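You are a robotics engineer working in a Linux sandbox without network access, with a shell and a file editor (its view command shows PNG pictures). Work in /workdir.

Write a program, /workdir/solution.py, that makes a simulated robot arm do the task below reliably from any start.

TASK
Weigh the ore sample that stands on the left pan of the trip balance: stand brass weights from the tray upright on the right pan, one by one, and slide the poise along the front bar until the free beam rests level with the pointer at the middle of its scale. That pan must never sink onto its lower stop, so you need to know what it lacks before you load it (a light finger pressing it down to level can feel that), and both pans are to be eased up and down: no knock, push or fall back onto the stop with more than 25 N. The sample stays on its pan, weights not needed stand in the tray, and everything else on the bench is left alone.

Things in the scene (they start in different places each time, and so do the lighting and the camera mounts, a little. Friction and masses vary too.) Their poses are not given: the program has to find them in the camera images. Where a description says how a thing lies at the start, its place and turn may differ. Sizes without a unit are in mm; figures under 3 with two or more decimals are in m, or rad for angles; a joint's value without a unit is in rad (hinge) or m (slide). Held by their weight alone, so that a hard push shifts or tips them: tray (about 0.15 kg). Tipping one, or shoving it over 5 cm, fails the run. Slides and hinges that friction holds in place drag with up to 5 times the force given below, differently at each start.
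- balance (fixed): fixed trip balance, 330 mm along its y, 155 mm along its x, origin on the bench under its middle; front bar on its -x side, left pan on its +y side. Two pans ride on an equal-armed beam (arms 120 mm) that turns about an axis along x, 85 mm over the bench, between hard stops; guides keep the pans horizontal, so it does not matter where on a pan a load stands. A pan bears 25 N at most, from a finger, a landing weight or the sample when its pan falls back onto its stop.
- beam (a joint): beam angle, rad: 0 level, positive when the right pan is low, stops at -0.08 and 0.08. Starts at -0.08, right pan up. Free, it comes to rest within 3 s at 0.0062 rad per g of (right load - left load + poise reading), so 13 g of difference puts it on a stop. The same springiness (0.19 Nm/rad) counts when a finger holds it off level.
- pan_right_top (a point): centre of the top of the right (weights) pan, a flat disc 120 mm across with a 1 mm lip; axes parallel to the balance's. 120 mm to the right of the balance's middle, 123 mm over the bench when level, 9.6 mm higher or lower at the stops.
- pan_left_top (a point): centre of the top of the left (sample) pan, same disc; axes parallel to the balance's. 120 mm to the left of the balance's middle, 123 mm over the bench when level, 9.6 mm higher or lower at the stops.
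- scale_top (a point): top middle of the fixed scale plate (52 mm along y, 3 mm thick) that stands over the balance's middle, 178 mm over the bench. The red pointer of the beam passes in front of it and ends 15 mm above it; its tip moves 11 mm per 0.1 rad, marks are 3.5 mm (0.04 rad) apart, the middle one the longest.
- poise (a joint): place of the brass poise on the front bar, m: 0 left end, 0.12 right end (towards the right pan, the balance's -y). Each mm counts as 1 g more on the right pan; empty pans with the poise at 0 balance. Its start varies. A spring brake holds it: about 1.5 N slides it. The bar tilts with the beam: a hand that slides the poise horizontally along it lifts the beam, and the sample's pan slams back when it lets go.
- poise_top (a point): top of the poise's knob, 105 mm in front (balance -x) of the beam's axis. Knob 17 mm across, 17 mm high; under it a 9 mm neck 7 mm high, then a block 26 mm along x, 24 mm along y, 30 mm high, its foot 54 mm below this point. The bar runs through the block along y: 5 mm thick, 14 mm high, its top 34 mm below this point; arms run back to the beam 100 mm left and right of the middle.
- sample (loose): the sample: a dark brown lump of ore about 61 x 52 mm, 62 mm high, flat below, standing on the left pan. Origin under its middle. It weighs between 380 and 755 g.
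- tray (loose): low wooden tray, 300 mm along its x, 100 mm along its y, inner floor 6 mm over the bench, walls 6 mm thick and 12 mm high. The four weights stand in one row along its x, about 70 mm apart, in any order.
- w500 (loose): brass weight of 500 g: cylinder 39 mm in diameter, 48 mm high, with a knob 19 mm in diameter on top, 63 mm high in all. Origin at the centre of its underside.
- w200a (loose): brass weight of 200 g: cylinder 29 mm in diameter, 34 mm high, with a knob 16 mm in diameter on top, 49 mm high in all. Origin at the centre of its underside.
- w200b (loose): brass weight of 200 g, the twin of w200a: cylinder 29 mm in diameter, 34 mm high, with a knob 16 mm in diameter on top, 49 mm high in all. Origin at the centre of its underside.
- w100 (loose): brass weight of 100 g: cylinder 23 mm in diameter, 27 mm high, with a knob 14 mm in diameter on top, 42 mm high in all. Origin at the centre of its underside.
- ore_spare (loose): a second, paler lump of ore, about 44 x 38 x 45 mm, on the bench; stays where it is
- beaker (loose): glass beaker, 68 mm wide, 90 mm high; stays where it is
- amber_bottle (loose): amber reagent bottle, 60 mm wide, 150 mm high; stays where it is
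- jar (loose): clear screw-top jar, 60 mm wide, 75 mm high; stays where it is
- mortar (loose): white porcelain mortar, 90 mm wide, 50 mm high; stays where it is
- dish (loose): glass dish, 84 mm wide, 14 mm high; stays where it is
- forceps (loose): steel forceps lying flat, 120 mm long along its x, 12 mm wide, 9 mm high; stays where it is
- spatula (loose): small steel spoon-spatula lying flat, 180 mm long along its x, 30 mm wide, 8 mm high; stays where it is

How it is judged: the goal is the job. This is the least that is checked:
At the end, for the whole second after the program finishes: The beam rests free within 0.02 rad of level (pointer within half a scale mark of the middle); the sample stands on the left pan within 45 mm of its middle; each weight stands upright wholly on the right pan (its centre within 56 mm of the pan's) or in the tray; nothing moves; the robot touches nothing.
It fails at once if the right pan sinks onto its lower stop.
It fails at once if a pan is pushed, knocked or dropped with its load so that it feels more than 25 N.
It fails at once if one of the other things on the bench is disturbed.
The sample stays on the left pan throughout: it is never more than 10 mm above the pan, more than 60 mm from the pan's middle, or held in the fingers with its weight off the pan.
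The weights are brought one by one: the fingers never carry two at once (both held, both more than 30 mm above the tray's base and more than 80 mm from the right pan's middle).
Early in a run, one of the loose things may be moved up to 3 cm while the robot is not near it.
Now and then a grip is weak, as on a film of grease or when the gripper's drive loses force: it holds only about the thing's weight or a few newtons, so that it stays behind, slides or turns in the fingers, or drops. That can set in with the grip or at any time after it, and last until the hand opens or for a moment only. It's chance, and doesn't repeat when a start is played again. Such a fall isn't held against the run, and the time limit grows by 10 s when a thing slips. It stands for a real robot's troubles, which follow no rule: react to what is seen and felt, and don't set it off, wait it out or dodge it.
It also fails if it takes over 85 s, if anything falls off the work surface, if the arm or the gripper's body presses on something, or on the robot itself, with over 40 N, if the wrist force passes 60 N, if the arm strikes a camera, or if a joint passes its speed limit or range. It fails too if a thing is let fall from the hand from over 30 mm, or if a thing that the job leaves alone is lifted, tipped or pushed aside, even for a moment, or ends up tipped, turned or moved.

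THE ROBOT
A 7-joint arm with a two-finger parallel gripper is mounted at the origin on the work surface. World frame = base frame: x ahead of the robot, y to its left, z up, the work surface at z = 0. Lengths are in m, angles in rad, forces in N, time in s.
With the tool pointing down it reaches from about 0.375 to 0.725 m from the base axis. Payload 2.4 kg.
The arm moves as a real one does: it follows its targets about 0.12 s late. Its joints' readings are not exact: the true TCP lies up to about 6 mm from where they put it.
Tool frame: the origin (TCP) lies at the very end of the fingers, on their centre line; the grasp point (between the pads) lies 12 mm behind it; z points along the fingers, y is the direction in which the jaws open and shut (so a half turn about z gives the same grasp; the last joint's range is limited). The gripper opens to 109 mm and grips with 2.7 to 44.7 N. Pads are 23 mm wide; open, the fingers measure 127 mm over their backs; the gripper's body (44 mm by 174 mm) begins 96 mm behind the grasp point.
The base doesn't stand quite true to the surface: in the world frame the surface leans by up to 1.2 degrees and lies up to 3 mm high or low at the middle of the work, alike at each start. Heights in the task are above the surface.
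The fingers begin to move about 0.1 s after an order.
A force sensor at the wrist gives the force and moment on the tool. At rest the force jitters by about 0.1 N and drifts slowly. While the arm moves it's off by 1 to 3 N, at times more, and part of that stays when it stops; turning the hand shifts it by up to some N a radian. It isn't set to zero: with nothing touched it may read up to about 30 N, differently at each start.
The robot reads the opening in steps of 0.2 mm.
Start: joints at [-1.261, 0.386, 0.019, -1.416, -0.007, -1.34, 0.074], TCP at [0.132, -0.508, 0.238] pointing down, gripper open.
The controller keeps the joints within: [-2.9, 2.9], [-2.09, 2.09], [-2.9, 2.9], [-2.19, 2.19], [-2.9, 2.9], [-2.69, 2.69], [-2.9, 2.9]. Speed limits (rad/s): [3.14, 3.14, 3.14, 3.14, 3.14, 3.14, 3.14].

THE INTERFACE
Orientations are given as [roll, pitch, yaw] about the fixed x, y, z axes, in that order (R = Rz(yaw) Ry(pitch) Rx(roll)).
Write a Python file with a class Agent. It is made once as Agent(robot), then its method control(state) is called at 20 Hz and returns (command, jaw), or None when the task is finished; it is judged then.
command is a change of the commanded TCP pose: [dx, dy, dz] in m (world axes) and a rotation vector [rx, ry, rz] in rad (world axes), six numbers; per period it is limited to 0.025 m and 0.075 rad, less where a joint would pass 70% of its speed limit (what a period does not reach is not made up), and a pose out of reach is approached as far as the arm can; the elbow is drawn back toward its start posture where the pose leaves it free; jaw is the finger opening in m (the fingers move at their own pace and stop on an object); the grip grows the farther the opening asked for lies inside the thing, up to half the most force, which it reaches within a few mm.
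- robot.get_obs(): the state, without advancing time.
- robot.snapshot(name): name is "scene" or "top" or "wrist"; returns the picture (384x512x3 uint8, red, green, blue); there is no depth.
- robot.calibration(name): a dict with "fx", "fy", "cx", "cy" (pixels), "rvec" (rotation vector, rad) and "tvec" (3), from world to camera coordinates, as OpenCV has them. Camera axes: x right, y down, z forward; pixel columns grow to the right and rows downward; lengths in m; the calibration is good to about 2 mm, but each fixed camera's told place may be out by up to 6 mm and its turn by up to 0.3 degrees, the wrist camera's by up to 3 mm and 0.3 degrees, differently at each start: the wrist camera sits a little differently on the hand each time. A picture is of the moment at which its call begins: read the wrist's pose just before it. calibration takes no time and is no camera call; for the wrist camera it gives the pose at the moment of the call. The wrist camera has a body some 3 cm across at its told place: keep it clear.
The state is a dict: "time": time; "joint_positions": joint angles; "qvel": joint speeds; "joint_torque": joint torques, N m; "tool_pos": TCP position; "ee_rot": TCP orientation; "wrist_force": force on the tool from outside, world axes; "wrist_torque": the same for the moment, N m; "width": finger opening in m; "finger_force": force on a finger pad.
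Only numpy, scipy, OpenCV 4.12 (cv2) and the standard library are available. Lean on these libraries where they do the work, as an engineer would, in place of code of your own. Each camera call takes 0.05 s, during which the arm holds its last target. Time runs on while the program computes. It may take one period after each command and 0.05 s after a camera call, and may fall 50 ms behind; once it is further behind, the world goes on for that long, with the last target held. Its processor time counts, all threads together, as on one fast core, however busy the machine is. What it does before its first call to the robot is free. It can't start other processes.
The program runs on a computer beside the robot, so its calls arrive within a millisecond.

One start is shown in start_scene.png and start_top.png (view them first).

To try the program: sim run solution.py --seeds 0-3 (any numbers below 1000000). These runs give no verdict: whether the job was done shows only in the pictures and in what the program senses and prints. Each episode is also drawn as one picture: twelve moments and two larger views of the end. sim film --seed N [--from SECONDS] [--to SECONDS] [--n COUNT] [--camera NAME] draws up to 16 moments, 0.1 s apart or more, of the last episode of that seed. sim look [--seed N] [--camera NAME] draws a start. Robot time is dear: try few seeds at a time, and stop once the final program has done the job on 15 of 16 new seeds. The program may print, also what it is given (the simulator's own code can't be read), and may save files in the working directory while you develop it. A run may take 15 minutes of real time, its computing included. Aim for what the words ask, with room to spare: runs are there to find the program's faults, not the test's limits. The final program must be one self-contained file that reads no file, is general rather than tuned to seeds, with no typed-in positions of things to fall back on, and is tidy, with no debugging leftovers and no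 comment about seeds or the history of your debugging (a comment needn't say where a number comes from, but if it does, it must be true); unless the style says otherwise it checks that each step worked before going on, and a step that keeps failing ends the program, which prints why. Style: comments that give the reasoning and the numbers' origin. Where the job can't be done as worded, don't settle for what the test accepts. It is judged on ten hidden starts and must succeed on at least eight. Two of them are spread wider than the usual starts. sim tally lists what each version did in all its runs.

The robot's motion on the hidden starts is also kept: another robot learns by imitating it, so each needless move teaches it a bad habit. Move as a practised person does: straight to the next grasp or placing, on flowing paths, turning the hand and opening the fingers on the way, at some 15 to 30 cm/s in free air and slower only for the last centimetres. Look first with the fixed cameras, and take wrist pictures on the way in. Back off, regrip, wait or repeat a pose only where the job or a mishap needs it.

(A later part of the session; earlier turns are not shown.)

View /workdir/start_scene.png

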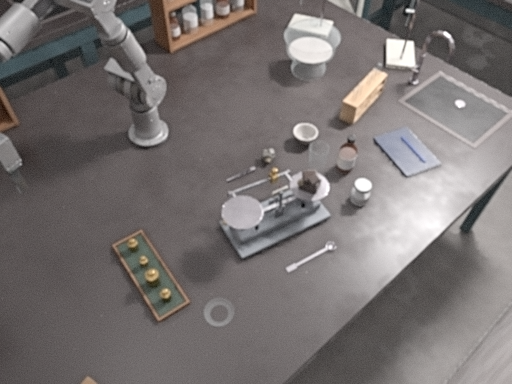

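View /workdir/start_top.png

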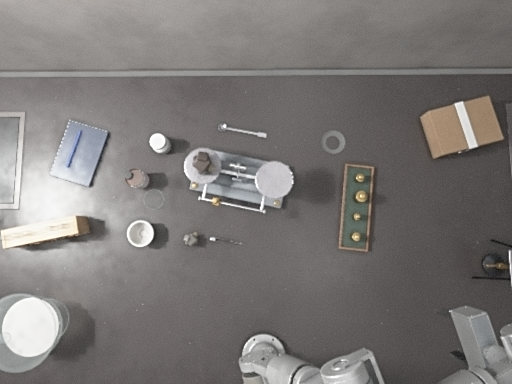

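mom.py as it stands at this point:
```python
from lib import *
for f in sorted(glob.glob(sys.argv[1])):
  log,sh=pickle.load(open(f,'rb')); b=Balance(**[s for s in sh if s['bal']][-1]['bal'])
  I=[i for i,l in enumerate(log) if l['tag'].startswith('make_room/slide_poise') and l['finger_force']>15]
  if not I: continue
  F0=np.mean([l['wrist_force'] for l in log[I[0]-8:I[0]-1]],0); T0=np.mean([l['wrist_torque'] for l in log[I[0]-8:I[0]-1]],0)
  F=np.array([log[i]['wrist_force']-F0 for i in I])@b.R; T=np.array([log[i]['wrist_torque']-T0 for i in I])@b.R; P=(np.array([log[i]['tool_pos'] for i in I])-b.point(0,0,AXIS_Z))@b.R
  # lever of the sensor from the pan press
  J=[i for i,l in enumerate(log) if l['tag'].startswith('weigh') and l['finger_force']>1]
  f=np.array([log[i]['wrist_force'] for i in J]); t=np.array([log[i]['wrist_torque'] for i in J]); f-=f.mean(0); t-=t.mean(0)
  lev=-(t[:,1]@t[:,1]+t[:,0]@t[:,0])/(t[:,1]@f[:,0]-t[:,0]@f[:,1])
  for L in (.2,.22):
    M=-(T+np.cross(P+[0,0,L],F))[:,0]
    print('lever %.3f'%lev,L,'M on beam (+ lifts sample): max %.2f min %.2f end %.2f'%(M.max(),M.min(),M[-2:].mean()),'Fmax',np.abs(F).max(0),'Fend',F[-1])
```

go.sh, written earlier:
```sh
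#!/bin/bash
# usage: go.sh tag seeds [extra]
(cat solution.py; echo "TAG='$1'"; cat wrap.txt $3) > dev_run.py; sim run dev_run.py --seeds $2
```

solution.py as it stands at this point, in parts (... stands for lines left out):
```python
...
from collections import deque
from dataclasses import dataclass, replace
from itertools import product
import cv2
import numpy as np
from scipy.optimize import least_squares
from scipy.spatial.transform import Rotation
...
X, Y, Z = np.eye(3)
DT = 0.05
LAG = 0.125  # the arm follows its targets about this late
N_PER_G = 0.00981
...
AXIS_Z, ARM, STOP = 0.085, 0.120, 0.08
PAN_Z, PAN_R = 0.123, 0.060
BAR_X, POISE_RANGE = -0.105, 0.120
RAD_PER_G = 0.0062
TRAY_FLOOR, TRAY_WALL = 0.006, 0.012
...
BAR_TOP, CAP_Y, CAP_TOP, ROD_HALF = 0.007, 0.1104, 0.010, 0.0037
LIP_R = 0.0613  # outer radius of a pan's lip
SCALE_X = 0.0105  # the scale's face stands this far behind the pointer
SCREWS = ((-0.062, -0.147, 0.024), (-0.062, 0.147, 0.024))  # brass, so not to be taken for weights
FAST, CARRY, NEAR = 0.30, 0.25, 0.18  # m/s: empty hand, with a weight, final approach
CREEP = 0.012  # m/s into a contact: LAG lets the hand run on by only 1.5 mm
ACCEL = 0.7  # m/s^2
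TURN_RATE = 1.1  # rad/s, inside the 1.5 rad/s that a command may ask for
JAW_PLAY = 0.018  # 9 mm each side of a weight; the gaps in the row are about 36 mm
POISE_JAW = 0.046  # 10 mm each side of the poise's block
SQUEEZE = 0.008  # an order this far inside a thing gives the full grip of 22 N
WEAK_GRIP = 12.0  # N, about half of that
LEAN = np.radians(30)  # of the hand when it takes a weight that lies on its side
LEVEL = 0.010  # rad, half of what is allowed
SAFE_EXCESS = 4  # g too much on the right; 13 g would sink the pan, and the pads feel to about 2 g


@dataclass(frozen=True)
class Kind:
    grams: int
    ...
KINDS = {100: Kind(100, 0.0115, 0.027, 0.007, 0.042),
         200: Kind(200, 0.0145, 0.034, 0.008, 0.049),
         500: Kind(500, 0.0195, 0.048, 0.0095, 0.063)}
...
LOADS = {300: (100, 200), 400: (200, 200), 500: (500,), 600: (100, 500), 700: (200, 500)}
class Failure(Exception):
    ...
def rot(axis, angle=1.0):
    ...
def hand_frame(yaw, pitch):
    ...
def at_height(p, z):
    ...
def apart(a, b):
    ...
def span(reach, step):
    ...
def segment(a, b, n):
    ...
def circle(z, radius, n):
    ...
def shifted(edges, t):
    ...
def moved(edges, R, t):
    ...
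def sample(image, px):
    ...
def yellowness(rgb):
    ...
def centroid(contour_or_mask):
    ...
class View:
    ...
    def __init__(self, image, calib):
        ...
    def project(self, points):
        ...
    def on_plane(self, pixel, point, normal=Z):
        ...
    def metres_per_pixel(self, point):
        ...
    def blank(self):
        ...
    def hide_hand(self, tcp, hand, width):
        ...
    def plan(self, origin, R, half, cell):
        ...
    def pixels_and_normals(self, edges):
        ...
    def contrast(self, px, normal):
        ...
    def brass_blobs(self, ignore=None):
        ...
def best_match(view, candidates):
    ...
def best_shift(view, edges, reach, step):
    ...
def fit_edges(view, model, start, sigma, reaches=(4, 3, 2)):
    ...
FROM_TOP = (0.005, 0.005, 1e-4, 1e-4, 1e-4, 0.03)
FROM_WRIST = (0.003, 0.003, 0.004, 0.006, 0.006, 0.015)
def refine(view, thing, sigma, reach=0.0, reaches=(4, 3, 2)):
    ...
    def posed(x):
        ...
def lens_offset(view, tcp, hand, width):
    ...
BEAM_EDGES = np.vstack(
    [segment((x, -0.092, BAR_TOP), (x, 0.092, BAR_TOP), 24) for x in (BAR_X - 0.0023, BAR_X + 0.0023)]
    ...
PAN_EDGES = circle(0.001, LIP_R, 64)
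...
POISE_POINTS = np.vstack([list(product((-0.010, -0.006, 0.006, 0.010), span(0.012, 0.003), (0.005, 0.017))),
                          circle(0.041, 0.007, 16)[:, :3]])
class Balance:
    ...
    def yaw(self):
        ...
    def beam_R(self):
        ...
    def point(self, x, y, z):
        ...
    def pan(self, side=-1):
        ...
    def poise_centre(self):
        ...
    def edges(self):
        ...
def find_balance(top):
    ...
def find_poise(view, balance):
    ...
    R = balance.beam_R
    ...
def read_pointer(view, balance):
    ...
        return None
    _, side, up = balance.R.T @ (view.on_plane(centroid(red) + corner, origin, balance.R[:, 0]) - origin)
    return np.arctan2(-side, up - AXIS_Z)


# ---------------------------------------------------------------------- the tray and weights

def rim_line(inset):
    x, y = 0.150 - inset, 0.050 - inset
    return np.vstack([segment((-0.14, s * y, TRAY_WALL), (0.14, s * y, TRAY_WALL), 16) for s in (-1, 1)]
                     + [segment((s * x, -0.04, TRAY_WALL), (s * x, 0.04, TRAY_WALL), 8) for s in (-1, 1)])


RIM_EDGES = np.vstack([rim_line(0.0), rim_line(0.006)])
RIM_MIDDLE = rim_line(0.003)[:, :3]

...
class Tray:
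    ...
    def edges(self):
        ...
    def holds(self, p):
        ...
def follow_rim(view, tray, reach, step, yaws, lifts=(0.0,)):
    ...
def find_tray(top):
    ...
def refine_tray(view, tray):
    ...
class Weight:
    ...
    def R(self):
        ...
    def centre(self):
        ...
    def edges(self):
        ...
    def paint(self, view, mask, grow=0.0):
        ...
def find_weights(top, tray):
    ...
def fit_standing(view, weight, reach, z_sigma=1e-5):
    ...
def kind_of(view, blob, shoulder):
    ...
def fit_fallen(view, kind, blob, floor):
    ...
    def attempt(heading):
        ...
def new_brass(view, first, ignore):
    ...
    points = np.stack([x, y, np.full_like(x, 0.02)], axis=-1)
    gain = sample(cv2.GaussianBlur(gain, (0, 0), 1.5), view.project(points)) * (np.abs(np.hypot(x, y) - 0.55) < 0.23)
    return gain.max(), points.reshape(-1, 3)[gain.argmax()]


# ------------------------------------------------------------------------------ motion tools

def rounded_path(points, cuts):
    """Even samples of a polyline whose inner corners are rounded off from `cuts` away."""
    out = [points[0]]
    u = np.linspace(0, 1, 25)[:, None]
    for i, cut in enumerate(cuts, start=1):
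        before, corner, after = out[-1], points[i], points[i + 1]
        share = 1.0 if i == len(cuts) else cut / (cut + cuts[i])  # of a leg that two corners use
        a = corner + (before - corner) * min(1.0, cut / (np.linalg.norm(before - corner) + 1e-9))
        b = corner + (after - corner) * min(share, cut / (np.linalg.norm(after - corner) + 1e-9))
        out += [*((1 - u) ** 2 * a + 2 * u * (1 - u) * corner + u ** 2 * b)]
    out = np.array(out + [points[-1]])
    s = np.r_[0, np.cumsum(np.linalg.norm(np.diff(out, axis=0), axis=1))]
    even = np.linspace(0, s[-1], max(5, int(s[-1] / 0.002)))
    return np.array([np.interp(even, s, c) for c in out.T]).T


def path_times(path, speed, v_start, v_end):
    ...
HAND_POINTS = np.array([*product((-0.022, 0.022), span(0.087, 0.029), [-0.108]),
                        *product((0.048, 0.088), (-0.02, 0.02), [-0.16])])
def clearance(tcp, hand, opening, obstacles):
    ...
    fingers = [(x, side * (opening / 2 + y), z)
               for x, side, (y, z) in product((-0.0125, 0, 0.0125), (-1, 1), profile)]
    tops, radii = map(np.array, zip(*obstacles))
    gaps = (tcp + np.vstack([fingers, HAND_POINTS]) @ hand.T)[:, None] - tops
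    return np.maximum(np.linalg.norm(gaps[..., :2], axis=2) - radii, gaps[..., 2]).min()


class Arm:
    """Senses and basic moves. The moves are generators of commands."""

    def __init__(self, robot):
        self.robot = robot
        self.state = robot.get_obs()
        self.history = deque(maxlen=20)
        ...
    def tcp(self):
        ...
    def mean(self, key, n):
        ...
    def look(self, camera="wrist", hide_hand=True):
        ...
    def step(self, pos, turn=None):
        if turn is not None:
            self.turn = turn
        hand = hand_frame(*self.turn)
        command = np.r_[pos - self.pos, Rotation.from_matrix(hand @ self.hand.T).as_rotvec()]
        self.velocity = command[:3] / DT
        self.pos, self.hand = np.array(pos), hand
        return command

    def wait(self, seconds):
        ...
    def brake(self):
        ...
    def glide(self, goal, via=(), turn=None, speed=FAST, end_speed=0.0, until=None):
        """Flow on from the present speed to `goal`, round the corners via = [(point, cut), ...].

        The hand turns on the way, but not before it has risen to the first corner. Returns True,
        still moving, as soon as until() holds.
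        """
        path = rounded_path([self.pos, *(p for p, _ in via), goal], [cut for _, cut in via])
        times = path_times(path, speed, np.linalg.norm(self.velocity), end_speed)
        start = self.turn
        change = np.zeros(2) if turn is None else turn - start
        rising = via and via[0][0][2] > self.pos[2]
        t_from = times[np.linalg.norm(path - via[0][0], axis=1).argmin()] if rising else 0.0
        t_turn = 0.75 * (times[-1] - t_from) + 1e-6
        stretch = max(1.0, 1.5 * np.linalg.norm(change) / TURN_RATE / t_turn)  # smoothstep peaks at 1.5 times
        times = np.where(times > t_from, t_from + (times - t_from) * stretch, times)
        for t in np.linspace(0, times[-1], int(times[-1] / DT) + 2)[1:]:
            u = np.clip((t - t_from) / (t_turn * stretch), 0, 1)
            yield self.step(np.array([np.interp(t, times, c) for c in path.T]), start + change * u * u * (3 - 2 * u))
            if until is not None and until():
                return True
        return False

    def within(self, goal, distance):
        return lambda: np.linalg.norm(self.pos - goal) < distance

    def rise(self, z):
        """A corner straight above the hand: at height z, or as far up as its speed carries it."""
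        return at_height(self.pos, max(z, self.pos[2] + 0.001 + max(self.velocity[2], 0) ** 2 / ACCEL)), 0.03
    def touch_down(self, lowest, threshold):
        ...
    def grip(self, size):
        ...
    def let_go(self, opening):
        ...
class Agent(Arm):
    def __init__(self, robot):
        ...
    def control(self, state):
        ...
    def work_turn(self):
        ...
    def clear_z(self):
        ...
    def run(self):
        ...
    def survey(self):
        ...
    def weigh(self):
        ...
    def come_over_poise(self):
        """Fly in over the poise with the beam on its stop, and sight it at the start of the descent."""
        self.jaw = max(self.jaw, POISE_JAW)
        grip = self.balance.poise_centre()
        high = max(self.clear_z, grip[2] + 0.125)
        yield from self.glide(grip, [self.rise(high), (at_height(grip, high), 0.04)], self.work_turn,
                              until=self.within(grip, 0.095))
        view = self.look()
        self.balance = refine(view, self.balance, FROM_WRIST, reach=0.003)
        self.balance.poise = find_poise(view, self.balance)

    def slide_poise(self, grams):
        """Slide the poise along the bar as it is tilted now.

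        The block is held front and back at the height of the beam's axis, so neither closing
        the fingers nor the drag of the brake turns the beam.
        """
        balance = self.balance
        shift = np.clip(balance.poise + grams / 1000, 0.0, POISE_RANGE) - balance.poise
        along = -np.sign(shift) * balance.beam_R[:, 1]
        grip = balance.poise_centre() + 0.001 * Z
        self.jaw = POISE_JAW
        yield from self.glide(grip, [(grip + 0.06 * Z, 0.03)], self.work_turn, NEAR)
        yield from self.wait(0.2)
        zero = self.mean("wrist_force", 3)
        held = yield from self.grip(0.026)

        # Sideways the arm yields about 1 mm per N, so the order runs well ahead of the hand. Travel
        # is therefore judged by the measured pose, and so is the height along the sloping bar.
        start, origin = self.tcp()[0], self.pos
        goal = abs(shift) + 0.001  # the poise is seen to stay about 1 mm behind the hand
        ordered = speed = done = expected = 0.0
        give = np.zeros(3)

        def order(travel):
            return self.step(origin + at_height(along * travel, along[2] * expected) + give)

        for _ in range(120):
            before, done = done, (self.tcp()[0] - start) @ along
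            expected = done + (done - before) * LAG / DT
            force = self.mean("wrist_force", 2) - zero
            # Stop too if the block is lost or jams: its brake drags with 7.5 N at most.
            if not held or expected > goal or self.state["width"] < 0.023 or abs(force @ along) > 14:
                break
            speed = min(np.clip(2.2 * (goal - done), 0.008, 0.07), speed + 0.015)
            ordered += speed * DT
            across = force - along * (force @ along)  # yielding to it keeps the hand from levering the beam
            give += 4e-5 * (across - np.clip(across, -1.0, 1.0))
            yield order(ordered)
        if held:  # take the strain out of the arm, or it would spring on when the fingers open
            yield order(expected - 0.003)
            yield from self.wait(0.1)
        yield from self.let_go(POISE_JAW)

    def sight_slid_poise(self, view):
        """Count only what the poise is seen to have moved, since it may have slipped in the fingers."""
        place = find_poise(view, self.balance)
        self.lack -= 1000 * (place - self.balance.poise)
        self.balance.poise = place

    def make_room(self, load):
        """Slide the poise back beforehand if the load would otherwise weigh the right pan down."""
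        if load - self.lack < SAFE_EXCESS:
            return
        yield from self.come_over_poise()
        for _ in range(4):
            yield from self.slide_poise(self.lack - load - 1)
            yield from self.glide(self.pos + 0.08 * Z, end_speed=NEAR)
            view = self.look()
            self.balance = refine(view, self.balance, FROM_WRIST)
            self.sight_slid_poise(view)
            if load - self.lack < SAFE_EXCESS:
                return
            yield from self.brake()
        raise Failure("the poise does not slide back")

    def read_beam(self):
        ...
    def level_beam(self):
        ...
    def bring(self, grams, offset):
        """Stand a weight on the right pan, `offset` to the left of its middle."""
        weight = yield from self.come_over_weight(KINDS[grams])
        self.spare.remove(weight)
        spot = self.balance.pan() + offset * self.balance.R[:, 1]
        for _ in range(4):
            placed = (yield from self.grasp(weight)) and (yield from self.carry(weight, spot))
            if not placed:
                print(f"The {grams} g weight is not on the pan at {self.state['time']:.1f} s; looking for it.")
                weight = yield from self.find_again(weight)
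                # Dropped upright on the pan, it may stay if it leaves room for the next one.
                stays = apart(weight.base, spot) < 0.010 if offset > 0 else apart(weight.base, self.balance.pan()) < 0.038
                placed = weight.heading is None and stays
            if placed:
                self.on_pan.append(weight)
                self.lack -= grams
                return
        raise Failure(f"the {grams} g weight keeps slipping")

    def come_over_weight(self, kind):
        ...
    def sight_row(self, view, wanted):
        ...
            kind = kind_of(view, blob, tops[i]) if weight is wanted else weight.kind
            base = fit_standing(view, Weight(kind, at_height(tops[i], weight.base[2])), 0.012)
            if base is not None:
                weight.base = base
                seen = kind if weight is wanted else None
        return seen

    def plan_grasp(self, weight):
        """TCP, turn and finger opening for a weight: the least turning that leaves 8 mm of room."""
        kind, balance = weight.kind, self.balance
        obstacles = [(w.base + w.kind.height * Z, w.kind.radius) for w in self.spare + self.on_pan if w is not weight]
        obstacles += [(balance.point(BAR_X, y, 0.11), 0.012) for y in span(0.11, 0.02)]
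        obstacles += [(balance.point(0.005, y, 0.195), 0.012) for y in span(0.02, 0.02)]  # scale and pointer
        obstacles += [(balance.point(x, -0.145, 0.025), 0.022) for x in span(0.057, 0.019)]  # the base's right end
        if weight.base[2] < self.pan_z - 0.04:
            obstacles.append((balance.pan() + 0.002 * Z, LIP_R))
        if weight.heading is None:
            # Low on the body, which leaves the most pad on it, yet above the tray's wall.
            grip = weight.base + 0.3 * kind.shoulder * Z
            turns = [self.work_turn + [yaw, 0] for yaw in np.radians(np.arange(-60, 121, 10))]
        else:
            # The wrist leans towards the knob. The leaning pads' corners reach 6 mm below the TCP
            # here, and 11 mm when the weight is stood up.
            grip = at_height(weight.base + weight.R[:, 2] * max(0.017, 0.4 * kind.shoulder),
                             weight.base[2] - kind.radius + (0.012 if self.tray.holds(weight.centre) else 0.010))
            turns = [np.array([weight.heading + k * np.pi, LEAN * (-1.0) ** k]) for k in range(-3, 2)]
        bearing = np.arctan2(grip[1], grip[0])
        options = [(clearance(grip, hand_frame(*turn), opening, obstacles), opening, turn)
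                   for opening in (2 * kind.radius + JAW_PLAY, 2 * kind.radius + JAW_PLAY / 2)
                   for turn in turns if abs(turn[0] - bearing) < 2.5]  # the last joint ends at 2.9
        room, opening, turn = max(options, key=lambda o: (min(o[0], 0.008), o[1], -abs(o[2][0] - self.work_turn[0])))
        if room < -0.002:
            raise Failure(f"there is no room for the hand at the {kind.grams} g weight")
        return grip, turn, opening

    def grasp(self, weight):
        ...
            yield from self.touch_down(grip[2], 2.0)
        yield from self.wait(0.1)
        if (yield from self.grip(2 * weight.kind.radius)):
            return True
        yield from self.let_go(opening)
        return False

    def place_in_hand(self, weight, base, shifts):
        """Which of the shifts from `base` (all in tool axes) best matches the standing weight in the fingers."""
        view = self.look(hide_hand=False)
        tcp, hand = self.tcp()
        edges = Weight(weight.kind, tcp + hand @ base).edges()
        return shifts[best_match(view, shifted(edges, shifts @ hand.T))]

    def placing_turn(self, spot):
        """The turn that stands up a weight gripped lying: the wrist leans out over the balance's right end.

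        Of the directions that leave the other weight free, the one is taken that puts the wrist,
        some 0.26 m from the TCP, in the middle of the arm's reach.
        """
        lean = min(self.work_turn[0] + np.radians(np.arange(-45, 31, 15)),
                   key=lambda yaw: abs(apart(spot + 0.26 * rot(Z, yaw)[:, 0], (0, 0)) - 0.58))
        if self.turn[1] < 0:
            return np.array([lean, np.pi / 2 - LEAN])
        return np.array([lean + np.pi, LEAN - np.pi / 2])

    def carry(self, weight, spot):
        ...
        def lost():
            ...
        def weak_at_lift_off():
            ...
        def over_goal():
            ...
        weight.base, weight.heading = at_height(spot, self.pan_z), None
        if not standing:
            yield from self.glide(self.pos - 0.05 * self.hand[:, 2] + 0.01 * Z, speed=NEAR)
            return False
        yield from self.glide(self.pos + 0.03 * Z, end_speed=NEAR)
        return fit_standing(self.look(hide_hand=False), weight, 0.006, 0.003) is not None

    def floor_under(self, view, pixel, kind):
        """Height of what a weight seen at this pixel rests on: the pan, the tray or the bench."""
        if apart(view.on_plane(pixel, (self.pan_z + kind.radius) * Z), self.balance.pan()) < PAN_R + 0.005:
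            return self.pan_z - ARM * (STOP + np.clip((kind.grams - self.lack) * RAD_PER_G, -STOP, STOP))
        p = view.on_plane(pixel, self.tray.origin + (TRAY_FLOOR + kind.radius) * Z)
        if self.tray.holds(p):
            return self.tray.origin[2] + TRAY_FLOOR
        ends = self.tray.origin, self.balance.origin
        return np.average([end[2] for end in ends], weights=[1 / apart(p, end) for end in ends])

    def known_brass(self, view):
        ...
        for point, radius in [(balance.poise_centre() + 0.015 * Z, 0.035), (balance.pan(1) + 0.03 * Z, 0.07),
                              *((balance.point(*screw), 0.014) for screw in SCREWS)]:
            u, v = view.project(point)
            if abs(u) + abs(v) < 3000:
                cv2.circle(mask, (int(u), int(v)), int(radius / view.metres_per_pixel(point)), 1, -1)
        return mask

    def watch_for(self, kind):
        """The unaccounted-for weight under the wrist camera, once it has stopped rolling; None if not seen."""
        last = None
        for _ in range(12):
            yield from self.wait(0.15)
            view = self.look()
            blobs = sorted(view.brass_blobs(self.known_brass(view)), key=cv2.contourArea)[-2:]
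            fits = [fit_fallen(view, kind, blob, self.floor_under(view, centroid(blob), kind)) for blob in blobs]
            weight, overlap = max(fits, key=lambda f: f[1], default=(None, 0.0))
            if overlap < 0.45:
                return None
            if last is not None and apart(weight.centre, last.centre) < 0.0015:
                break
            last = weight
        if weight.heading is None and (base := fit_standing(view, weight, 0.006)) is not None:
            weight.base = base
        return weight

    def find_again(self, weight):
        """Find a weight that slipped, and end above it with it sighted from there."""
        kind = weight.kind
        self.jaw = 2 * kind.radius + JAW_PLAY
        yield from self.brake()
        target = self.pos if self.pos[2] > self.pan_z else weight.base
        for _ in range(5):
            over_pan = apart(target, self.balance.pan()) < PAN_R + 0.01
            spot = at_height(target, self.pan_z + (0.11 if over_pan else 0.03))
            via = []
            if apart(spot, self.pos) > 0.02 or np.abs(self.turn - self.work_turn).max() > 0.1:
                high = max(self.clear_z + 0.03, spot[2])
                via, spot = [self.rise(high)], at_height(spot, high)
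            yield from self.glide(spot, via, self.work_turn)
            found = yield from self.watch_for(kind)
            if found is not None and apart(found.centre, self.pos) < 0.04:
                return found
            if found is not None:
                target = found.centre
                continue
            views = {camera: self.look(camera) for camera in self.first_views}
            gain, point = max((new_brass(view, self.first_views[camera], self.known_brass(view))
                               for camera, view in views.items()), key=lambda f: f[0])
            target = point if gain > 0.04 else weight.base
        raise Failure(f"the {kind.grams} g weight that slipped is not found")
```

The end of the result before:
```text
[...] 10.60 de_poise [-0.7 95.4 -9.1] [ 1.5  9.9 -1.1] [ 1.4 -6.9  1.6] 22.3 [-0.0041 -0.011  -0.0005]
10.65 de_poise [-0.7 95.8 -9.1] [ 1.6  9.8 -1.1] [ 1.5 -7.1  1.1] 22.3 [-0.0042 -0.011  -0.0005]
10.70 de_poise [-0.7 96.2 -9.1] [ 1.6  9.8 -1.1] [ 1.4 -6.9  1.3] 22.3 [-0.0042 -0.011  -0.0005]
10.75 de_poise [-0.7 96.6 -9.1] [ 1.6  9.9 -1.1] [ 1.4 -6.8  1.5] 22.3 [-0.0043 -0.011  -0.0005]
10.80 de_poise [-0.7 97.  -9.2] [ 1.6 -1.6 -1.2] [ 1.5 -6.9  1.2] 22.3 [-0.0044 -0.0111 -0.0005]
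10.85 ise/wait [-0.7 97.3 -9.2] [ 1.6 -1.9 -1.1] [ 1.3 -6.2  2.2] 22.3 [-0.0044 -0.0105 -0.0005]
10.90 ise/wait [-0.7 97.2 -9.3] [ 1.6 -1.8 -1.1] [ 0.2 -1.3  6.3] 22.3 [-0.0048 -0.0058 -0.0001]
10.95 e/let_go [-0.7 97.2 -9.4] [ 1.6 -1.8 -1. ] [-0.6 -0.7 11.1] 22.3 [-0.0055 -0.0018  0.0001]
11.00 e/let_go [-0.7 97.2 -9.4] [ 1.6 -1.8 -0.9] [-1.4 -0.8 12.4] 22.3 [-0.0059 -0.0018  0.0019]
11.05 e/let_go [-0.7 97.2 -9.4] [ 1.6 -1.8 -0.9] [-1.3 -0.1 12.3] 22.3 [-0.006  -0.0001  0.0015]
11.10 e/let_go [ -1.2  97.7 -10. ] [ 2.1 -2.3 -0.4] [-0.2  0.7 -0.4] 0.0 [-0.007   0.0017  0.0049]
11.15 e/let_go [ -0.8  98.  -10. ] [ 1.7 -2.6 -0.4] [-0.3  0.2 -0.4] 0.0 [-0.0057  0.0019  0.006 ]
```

```bash
cd /workdir; python3 - <<'E'
s=open('solution.py').read()
def rep(a,b,new):
    global s
    i=s.index(a); j=s.index(b,i); s=s[:i]+new+s[j:]
def sub(a,b):
    global s
    assert s.count(a)==1,(a,s.count(a)); s=s.replace(a,b)

rep("        ordered = speed = done = expected = 0.0","    def sight_slid_poise",'''        ordered = speed = done = expected = 0.0
        give = np.zeros(3)

        def order(travel):
            """Yielding to the force across the bar keeps the hand from levering the beam."""
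            force = self.mean("wrist_force", 2) - zero
            across = force - along * (force @ along)
            give[:] += 4e-5 * (across - np.clip(across, -1.0, 1.0))
            return self.step(origin + at_height(along * travel, along[2] * expected) + give)

        for _ in range(120 if held else 0):
            before, done = done, (self.tcp()[0] - start) @ along
            expected = done + (done - before) * LAG / DT
            jammed = abs((self.state["wrist_force"] - zero) @ along) > 14  # the brake drags with 7.5 N at most
            if expected > goal or jammed or self.state["width"] < 0.023:
                break
            speed = min(np.clip(2.2 * (goal - done), 0.008, 0.07), speed + 0.008)
            ordered += speed * DT
            yield order(ordered)
        # Let the strain out of the arm, or hand and beam would spring when the fingers open.
        for i in range(16 if held else 0):
            ordered += 0.35 * (expected - 0.003 - ordered)
            yield order(ordered)
            if i >= 6 and abs(self.mean("wrist_force", 2)[2] - zero[2]) < 2.5:
                break
        yield from self.let_go(POISE_JAW)

''')

# motion: turning through an upright hand, resynchronising
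rep("        start = self.turn\n        change =","    def within(",'''        turns = self.turns_to(self.turn if turn is None else turn)
        angle = np.linalg.norm(np.diff(turns, axis=0), axis=1).sum()
        rising = via and via[0][0][2] > self.pos[2]
        t_from = times[np.linalg.norm(path - via[0][0], axis=1).argmin()] if rising else 0.0
        t_turn = 0.75 * (times[-1] - t_from) + 1e-6
        stretch = max(1.0, 1.5 * angle / TURN_RATE / t_turn)  # a smoothstep's top rate is 1.5 times its mean
        times = np.where(times > t_from, t_from + (times - t_from) * stretch, times)
        for t in np.linspace(0, times[-1], int(times[-1] / DT) + 2)[1:]:
            u = np.clip((t - t_from) / (t_turn * stretch), 0, 1)
            yield self.step(interpolate(t, times, path),
                            interpolate(u * u * (3 - 2 * u), np.linspace(0, 1, len(turns)), turns))
            if until is not None and until():
                return True
        return False

    def turns_to(self, turn):
        """The way to another turn. Long yaws are made nearly upright: leaning, the wrist would sweep a wide arc."""
        upright = [self.turn * [1, 0], turn * [1, 0]] if abs(turn[0] - self.turn[0]) > 0.6 else []
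        return rounded_path([self.turn, *upright, turn], [0.4] * len(upright))

    def swing(self, goal, via, turn):
        """Glide to a halt with a large turn, in which joint speed limits can swallow part of the commands."""
        yield from self.glide(goal, via, turn, CARRY)
        for _ in range(3):
            yield from self.wait(0.3)
            tcp, hand = self.tcp()
            if np.linalg.norm(tcp - goal) < 0.005 and Rotation.from_matrix(hand @ self.hand.T).magnitude() < 0.012:
                return
            self.pos, self.hand = tcp, hand
            yield from self.glide(goal, speed=0.1)
        raise Failure("the arm cannot reach a pose that it needs")

''')
sub('''        hand = hand_frame(*self.turn)
        command = np.r_[pos - self.pos, Rotation.from_matrix(hand @ self.hand.T).as_rotvec()]
        self.velocity = command[:3] / DT
        self.pos, self.hand = np.array(pos), hand
''','''        spin = Rotation.from_matrix(hand_frame(*self.turn) @ self.hand.T).as_rotvec()
        spin *= min(1.0, 1.1 * TURN_RATE * DT / (np.linalg.norm(spin) + 1e-12))
        command = np.r_[pos - self.pos, spin]
        self.velocity = command[:3] / DT
        self.pos, self.hand = np.array(pos), rot(spin) @ self.hand
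''')
sub('''    even = np.linspace(0, s[-1], max(5, int(s[-1] / 0.002)))
    return np.array([np.interp(even, s, c) for c in out.T]).T
''','''    return interpolate(np.linspace(0, s[-1], max(5, int(s[-1] / 0.002))), s, out)
''')
sub("def rounded_path(",'''def interpolate(at, knots, rows):
    return np.array([np.interp(at, knots, column) for column in rows.T]).T


def rounded_path(''')
sub("class Arm:",'''def reach_margin(tcp, hand):
    """How far a pose is inside the arm's reach. The sizes are fitted to logged poses and elbow angles."""
    shoulder_to_wrist = np.linalg.norm(tcp - 0.33 * hand[:, 2] - 0.22 * Z)
    return min(shoulder_to_wrist - 0.43, 0.80 - shoulder_to_wrist)


class Arm:''')
sub("LEAN = np.radians(30)  # of the hand when it takes a weight that lies on its side\n",
    "LEANS = np.radians([30, 15, 45, 0])  # of the hand taking a weight that lies on its side, best first\n")

rep("    def plan_grasp","    def place_in_hand",'''    def obstacles(self, weight):
        """What the hand has to miss when it is at this weight, as upright cylinders (middle of top, radius)."""
        balance = self.balance
        found = [(w.base + w.kind.height * Z, w.kind.radius) for w in self.spare + self.on_pan if w is not weight]
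        found += [(balance.point(BAR_X, y, 0.11), 0.012) for y in span(0.11, 0.02)]
        found += [(balance.point(0.005, y, 0.195), 0.012) for y in span(0.02, 0.02)]  # scale and pointer
        found += [(balance.point(x, -0.145, 0.025), 0.022) for x in span(0.057, 0.019)]  # the base's right end
        if weight.base[2] < self.pan_z - 0.04:
            found.append((balance.pan() + 0.002 * Z, LIP_R))
        return found

    def plan_grasp(self, weight):
        """TCP, turn and finger opening for a weight: the first in order of preference that has room."""
        kind, obstacles = weight.kind, self.obstacles(weight)
        if weight.heading is None:
            # Low on the body, which leaves the most pad on it, yet above the tray's wall.
            poses = [(weight.base + 0.3 * kind.shoulder * Z, self.work_turn + [yaw, 0])
                     for yaw in np.radians(sorted(range(-60, 121, 10), key=abs))]
            enough = 0.008
        else:
            poses = self.lying_grasps(weight)
            rim = self.tray.origin + rim_line(0.003, 4)[:, :3] @ self.tray.R.T
            obstacles += [(p - 0.003 * Z, 0.003) for p in rim]  # the fingers may all but touch the wall's top
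            enough = 0.003
        options = [(clearance(grip, hand_frame(*turn), opening, obstacles), grip, turn, opening)
                   for opening in (2 * kind.radius + JAW_PLAY, 2 * kind.radius + JAW_PLAY / 2) for grip, turn in poses
                   if abs(turn[0] - np.arctan2(grip[1], grip[0])) < 2.5]  # the last joint ends at 2.9
        room, *plan = max(options, key=lambda option: min(option[0], enough), default=(-1.0,))
        if room < -0.002:
            raise Failure(f"the hand cannot get at the {kind.grams} g weight")
        return plan

    def lying_grasps(self, weight):
        """Poses across a lying weight with the wrist leaning to its knob, so that a quarter turn stands it up."""
        kind, poses = weight.kind, []
        floor = weight.base[2] - kind.radius
        for lean, k, gap in product(LEANS, range(-3, 2), (0.004, 0.008)):
            # The pads' corners stay `gap` off the floor now, and 5 mm off the pan when the weight is stood up.
            along = max(0.0125 * np.cos(lean) + 0.005, 0.4 * kind.shoulder)
            grip = at_height(weight.base + weight.R[:, 2] * along, floor + 0.0125 * np.sin(lean) + gap)
            turn = np.array([weight.heading + k * np.pi, (-1.0) ** k * max(lean, 1e-3)])
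            if min(reach_margin(grip + z * Z, hand_frame(*turn)) for z in (0, 0.12)) > 0:
                poses.append((grip, turn))
        return poses

    def grasp(self, weight):
        grip, turn, opening = self.plan_grasp(weight)
        self.jaw = opening
        if weight.heading is None:
            yield from self.glide(grip, [(grip + 0.085 * Z, 0.02)], turn, NEAR)
        else:  # turn while still high; the fingertips then come so near the floor that they feel their way
            yield from self.swing(at_height(grip, max(self.pos[2] - 0.03, grip[2] + 0.1)), [], turn)
            yield from self.glide(grip + 0.010 * Z, speed=0.12, end_speed=CREEP)
            yield from self.touch_down(grip[2], 2.0)
        yield from self.wait(0.1)
        if (yield from self.grip(2 * weight.kind.radius)):
            return True
        yield from self.let_go(opening)
        return False

''')
sub('''def rim_line(inset):
    x, y = 0.150 - inset, 0.050 - inset
    return np.vstack([segment((-0.14, s * y, TRAY_WALL), (0.14, s * y, TRAY_WALL), 16) for s in (-1, 1)]
                     + [segment((s * x, -0.04, TRAY_WALL), (s * x, 0.04, TRAY_WALL), 8) for s in (-1, 1)])''',
'''def rim_line(inset, density=1):
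    x, y = 0.150 - inset, 0.050 - inset
    sides = [segment((-0.14, s * y, TRAY_WALL), (0.14, s * y, TRAY_WALL), 16 * density) for s in (-1, 1)]
    ends = [segment((s * x, -0.04, TRAY_WALL), (s * x, 0.04, TRAY_WALL), 8 * density) for s in (-1, 1)]
    return np.vstack(sides + ends)''')

rep("    def placing_turn","    def floor_under",'''    def standing_turn(self, weight, spot):
        """The turn that stands up a weight gripped lying: the wrist leans out over the balance's right end.

        Within 45 degrees of that direction the fingers miss the other weight on the pan.
        """
        pitch = self.turn[1] - np.sign(self.turn[1]) * np.pi / 2
        turns = [np.array([self.work_turn[0] + yaw + (np.pi if pitch < 0 else 0), pitch])
                 for yaw in np.radians(np.arange(-45, 46, 15))]
        tcp, obstacles = at_height(spot, self.pan_z + 0.016), self.obstacles(weight)[:len(self.spare)]
        return max(turns, key=lambda turn: min(reach_margin(tcp, hand_frame(*turn)),
                                               10 * clearance(tcp, hand_frame(*turn), 0.05, obstacles)))

    def dropped(self, weight):
        return self.state["width"] < 2 * weight.kind.radius - SQUEEZE / 2

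    def ease_off_pan(self):
        """A weight taken from the pan itself is lifted slowly, since the pan rises with it to its stop."""
        if self.pos[2] > self.pan_z - 0.03:
            yield from self.glide(at_height(self.pos, self.pan_z + 0.025), speed=0.02, end_speed=0.02)

    def set_down(self, weight, goal, margin):
        """Lower the held weight to `goal`, the last `margin` of the way by touch; False if it dropped."""
        if not self.dropped(weight):
            yield from self.glide(goal + margin * Z, speed=0.1, end_speed=CREEP, until=lambda: self.dropped(weight))
        if not self.dropped(weight):
            # The pan may yield to as little as 1.8 N. 10 mm is only half way to its lower stop.
            if (yield from self.touch_down(goal[2] - 0.010, 1.1)) is None and not self.dropped(weight):
                raise Failure(f"the {weight.kind.grams} g weight does not meet the pan")
        if self.dropped(weight):
            return False
        yield from self.let_go(2 * weight.kind.radius + JAW_PLAY)
        return True

    def stands_at(self, weight, spot):
        weight.base, weight.heading = at_height(spot, self.pan_z), None
        return fit_standing(self.look(hide_hand=False), weight, 0.006, 0.003) is not None

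    def carry(self, weight, spot):
        """Carry a weight gripped standing over to the pan and set it down; True if it then stands there."""
        kind, start = weight.kind, self.pos
        tcp, hand = self.tcp()
        base = hand.T @ (weight.base - tcp)
        search = np.array(list(product(span(0.005, 0.0005), [0.0], span(0.004, 0.001))))
        first_seen = base + self.place_in_hand(weight, base, search)
        goal = at_height(spot, self.pan_z) - hand_frame(*self.work_turn) @ base
        # High enough to clear the pan's rim even if the weight slides to the very ends of the pads.
        high = goal[2] + 0.7 * kind.shoulder + 0.008
        free_way = apart(start, self.balance.pan()) - PAN_R - kind.radius
        via = [(at_height(start, high), np.clip(free_way, 0.02, 0.08)), (at_height(goal, high), 0.02)]

        def weak_at_lift_off():
            return self.state["finger_force"] < WEAK_GRIP and np.linalg.norm(self.pos - start) < 0.02

        def over_goal():
            return apart(self.pos, goal) < 0.01 and self.velocity[2] < 0

        yield from self.ease_off_pan()
        yield from self.glide(goal + 0.006 * Z, via, self.work_turn, CARRY, CREEP,
                              until=lambda: self.dropped(weight) or weak_at_lift_off() or over_goal())
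        if self.dropped(weight):
            return False
        if weak_at_lift_off():  # barely off the floor: put it back rather than carry it so
            yield from self.brake()
            yield from self.glide(start, speed=0.05)
            yield from self.wait(0.15)
            yield from self.let_go(2 * kind.radius + JAW_PLAY)
            return False
        slid = self.place_in_hand(weight, first_seen, np.arange(0, 0.036, 0.0005)[:, None] * Z)[2]
        if not (yield from self.set_down(weight, goal, 0.006 + slid)):
            return False
        yield from self.glide(self.pos + 0.03 * Z, end_speed=NEAR)
        return self.stands_at(weight, spot)

    def stand_up(self, weight, spot):
        """Carry a weight gripped lying over to the pan, turning it upright; True if it then stands there."""
        tcp, hand = self.tcp()
        turn = self.standing_turn(weight, spot)
        goal = at_height(spot, self.pan_z) - hand_frame(*turn) @ hand.T @ (weight.base - tcp)
        high = self.clear_z + 0.04
        yield from self.ease_off_pan()
        yield from self.swing(at_height(goal, high), [self.rise(high)], turn)
        if not (yield from self.set_down(weight, goal, 0.012)):
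            return False
        yield from self.swing(at_height(spot, self.pan_z + 0.11), [self.rise(self.pan_z + 0.11)], self.work_turn)
        return self.stands_at(weight, spot)

''')
sub('''            placed = (yield from self.grasp(weight)) and (yield from self.carry(weight, spot))
''','''            take_over = self.carry if weight.heading is None else self.stand_up
            placed = (yield from self.grasp(weight)) and (yield from take_over(weight, spot))
''')
sub('''            view = self.look()
            blobs = sorted(''','''            view = self.look()
            self.sight_neighbours(view)
            blobs = sorted(''')
sub("    def watch_for",'''    def sight_neighbours(self, view):
        """A falling weight may have shoved those next to it in the tray."""
        for weight in self.spare:
            if apart(weight.base, self.pos) < 0.11 and sample(view.clear, view.project(weight.edges()[None, :, :3])).all():
                for reach in (0.004, 0.036):
                    if (base := fit_standing(view, weight, reach)) is not None:
                        weight.base = base
                        break

    def watch_for''')
rep("            via = []\n","            found = yield from self.watch_for",'''            if apart(spot, self.pos) < 0.02 and np.abs(self.turn - self.work_turn).max() < 0.1:
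                yield from self.glide(spot)
            else:
                spot[2] = max(self.clear_z + 0.02, spot[2])
                yield from self.swing(spot, [self.rise(spot[2])], self.work_turn)
''')
sub("tcp, obstacles = at_height(spot, self.pan_z + 0.016), self.obstacles(weight)[:len(self.spare)]","tcp = at_height(spot, self.pan_z + 0.016)\n        obstacles = [(w.base + w.kind.height * Z, w.kind.radius) for w in self.spare]")
open('solution.py','w').write(s)
w=open('wrap.txt').read()
w=w.replace("        if r is None or st['time']>84:","        big=np.linalg.norm(st['wrist_force']-s.log[0]['wrist_force'])>30\n        if big: print('  BIG FORCE',st['time'],s.where())\n        if r is None or big or st['time']>84:")
open('wrap.txt','w').write(w)
E
time ./go.sh e 8-13 drop.txt; python3 mom.py 'd/r_e_*'
```

```text
seed 8: ran (10.3 s)
  peaks (forces smoothed over 0.04 s; joint_speed as a share of its limit): {'wrist_N': 4.48, 'joint_speed': 0.23}
  printed:
      touch 12.5 above lowest True
    The sample feels like 464 g; loading 400 g.
      inhand [-2.  0.  4.]
    Traceback (most recent call last):
      File "/workdir/dev_run.py", line 1228, in control
        try: r=super().control(st)
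               ~~~~~~~~~~~~~~~^^^^
      File "/workdir/dev_run.py", line 731, in control
        command = next(self.job)
      File "/workdir/dev_run.py", line 758, in run
        yield from self.bring(grams, offset)
      File "/workdir/dev_run.py", line 927, in bring
        placed = (yield from self.grasp(weight)) and (yield from take_over(weight, spot))
                                                      ^^^^^^^^^^^^^^^^^^^^^^^^^^^^^^^^^^
      File "/workdir/dev_run.py", line 1105, in carry
        yield from self.glide(goal + 0.006 * Z, via, self.work_turn, CARRY, CREEP,
      File "/workdir/dev_run.py", line 651, in glide
        if until is not None and until():
                                 ~~~~~^^
      File "/workdir/dev_run.py", line 1106, in <lambda>
        until=lambda: self.dropped(weight) or weak_at_lift_off() or over_goal())
                      ~~~~~~~~~~~~^^^^^^^^
    TypeError: 'NoneType' object is not callable
    d/r_e_0013.pkl lens [-0.9  0.2 -1.9]
seed 9: ran (17.25 s)
  peaks (forces smoothed over 0.04 s; joint_speed as a share of its limit): {'wrist_N': 10.2, 'joint_speed': 0.25}
  printed:
      touch 12.1 above lowest True
    The sample feels like 513 g; loading 500 g.
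      slide -96.9 from 111.2 t=7.3
      poise 14.5 lack 500.7 angle -0.0800
      inhand [-2.  0.  2.]
    Traceback (most recent call last):
      File "/workdir/dev_run.py", line 1228, in control
        try: r=super().control(st)
               ~~~~~~~~~~~~~~~^^^^
      File "/workdir/dev_run.py", line 731, in control
        command = next(self.job)
      File "/workdir/dev_run.py", line 758, in run
        yield from self.bring(grams, offset)
      File "/workdir/dev_run.py", line 927, in bring
        placed = (yield from self.grasp(weight)) and (yield from take_over(weight, spot))
                                                      ^^^^^^^^^^^^^^^^^^^^^^^^^^^^^^^^^^
      File "/workdir/dev_run.py", line 1105, in carry
        yield from self.glide(goal + 0.006 * Z, via, self.work_turn, CARRY, CREEP,
      File "/workdir/dev_run.py", line 651, in glide
        if until is not None and until():
                                 ~~~~~^^
      File "/workdir/dev_run.py", line 1106, in <lambda>
        until=lambda: self.dropped(weight) or weak_at_lift_off() or over_goal())
                      ~~~~~~~~~~~~^^^^^^^^
    TypeError: 'NoneType' object is not callable
    d/r_e_0391.pkl lens [-1.8 -2.  -1.6]
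seed 10: ran (16.0 s)
  peaks (forces smoothed over 0.04 s; joint_speed as a share of its limit): {'wrist_N': 5.83, 'joint_speed': 0.29}
  printed:
      touch 11.7 above lowest True
    The sample feels like 439 g; loading 400 g.
      slide -64.3 from 103.2 t=7.3
      poise 38.4 lack 401.4 angle -0.0800
      inhand [-1.5  0.   4. ]
    Traceback (most recent call last):
      File "/workdir/dev_run.py", line 1228, in control
        try: r=super().control(st)
               ~~~~~~~~~~~~~~~^^^^
      File "/workdir/dev_run.py", line 731, in control
        command = next(self.job)
      File "/workdir/dev_run.py", line 758, in run
        yield from self.bring(grams, offset)
      File "/workdir/dev_run.py", line 927, in bring
        placed = (yield from self.grasp(weight)) and (yield from take_over(weight, spot))
                                                      ^^^^^^^^^^^^^^^^^^^^^^^^^^^^^^^^^^
      File "/workdir/dev_run.py", line 1105, in carry
        yield from self.glide(goal + 0.006 * Z, via, self.work_turn, CARRY, CREEP,
      File "/workdir/dev_run.py", line 651, in glide
        if until is not None and until():
                                 ~~~~~^^
      File "/workdir/dev_run.py", line 1106, in <lambda>
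        until=lambda: self.dropped(weight) or weak_at_lift_off() or over_goal())
                      ~~~~~~~~~~~~^^^^^^^^
    TypeError: 'NoneType' object is not callable
    d/r_e_0248.pkl lens [ 1.3  1.4 -3.3]
seed 11: ran (10.2 s)
  peaks (forces smoothed over 0.04 s; joint_speed as a share of its limit): {'wrist_N': 5.71, 'joint_speed': 0.3}
  printed:
      touch 12.7 above lowest True
    The sample feels like 557 g; loading 500 g.
      inhand [-2.5  0.   2. ]
    Traceback (most recent call last):
      File "/workdir/dev_run.py", line 1228, in control
        try: r=super().control(st)
               ~~~~~~~~~~~~~~~^^^^
      File "/workdir/dev_run.py", line 731, in control
        command = next(self.job)
      File "/workdir/dev_run.py", line 758, in run
        yield from self.bring(grams, offset)
      File "/workdir/dev_run.py", line 927, in bring
        placed = (yield from self.grasp(weight)) and (yield from take_over(weight, spot))
                                                      ^^^^^^^^^^^^^^^^^^^^^^^^^^^^^^^^^^
      File "/workdir/dev_run.py", line 1105, in carry
        yield from self.glide(goal + 0.006 * Z, via, self.work_turn, CARRY, CREEP,
      File "/workdir/dev_run.py", line 651, in glide
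        if until is not None and until():
                                 ~~~~~^^
      File "/workdir/dev_run.py", line 1106, in <lambda>
        until=lambda: self.dropped(weight) or weak_at_lift_off() or over_goal())
                      ~~~~~~~~~~~~^^^^^^^^
    TypeError: 'NoneType' object is not callable
    d/r_e_0584.pkl lens [ 0.7 -1.9 -4.2]
seed 12: ran (9.85 s)
  peaks (forces smoothed over 0.04 s; joint_speed as a share of its limit): {'wrist_N': 6.88, 'joint_speed': 0.31}
  printed:
      touch 12.0 above lowest True
    The sample feels like 679 g; loading 600 g.
      inhand [-0.5  0.   3. ]
    Traceback (most recent call last):
      File "/workdir/dev_run.py", line 1228, in control
        try: r=super().control(st)
               ~~~~~~~~~~~~~~~^^^^
      File "/workdir/dev_run.py", line 731, in control
        command = next(self.job)
      File "/workdir/dev_run.py", line 758, in run
        yield from self.bring(grams, offset)
      File "/workdir/dev_run.py", line 927, in bring
        placed = (yield from self.grasp(weight)) and (yield from take_over(weight, spot))
                                                      ^^^^^^^^^^^^^^^^^^^^^^^^^^^^^^^^^^
      File "/workdir/dev_run.py", line 1105, in carry
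        yield from self.glide(goal + 0.006 * Z, via, self.work_turn, CARRY, CREEP,
      File "/workdir/dev_run.py", line 651, in glide
        if until is not None and until():
                                 ~~~~~^^
      File "/workdir/dev_run.py", line 1106, in <lambda>
        until=lambda: self.dropped(weight) or weak_at_lift_off() or over_goal())
                      ~~~~~~~~~~~~^^^^^^^^
    TypeError: 'NoneType' object is not callable
    d/r_e_0298.pkl lens [-1.4 -0.4  0.1]
seed 13: ran (10.5 s)
  peaks (forces smoothed over 0.04 s; joint_speed as a share of its limit): {'wrist_N': 6.12, 'joint_speed': 0.29}
  printed:
      touch 12.1 above lowest True
    The sample feels like 588 g; loading 500 g.
      inhand [-0.5  0.   2. ]
    Traceback (most recent call last):
      File "/workdir/dev_run.py", line 1228, in control
        try: r=super().control(st)
               ~~~~~~~~~~~~~~~^^^^
      File "/workdir/dev_run.py", line 731, in control
        command = next(self.job)
      File "/workdir/dev_run.py", line 758, in run
        yield from self.bring(grams, offset)
      File "/workdir/dev_run.py", line 927, in bring
        placed = (yield from self.grasp(weight)) and (yield from take_over(weight, spot))
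                                                      ^^^^^^^^^^^^^^^^^^^^^^^^^^^^^^^^^^
      File "/workdir/dev_run.py", line 1105, in carry
        yield from self.glide(goal + 0.006 * Z, via, self.work_turn, CARRY, CREEP,
      File "/workdir/dev_run.py", line 651, in glide
        if until is not None and until():
                                 ~~~~~^^
      File "/workdir/dev_run.py", line 1106, in <lambda>
        until=lambda: self.dropped(weight) or weak_at_lift_off() or over_goal())
                      ~~~~~~~~~~~~^^^^^^^^
    TypeError: 'NoneType' object is not callable
    d/r_e_0182.pkl lens [-1.7 -2.3 -0.9]
seed 8 drawn, picture: /workdir/pics/film_31_8.png
seed 9 drawn, picture: /workdir/pics/film_31_9.png
seed 10 drawn, picture: /workdir/pics/film_31_10.png
seed 11 drawn, picture: /workdir/pics/film_31_11.png
seed 12 drawn, picture: /workdir/pics/film_31_12.png
seed 13 drawn, picture: /workdir/pics/film_31_13.png
6 run
lever 0.223 0.2 M on beam (+ lifts sample): max 0.08 min -0.39 end 0.01 Fmax [1.952  6.5506 5.2291] Fend [ 0.277  -1.7699 -0.8276]
lever 0.223 0.22 M on beam (+ lifts sample): max 0.08 min -0.52 end -0.02 Fmax [1.952  6.5506 5.2291] Fend [ 0.277  -1.7699 -0.8276]
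lever 0.230 0.2 M on beam (+ lifts sample): max 0.24 min -0.61 end 0.20 Fmax [ 4.0331  8.232  10.249 ] Fend [ 1.2131  0.6177 -5.4022]
lever 0.230 0.22 M on beam (+ lifts sample): max 0.26 min -0.69 end 0.21 Fmax [ 4.0331  8.232  10.249 ] Fend [ 1.2131  0.6177 -5.4022]

real	1m43.510s
user	0m0.122s
sys	0m0.025s
```

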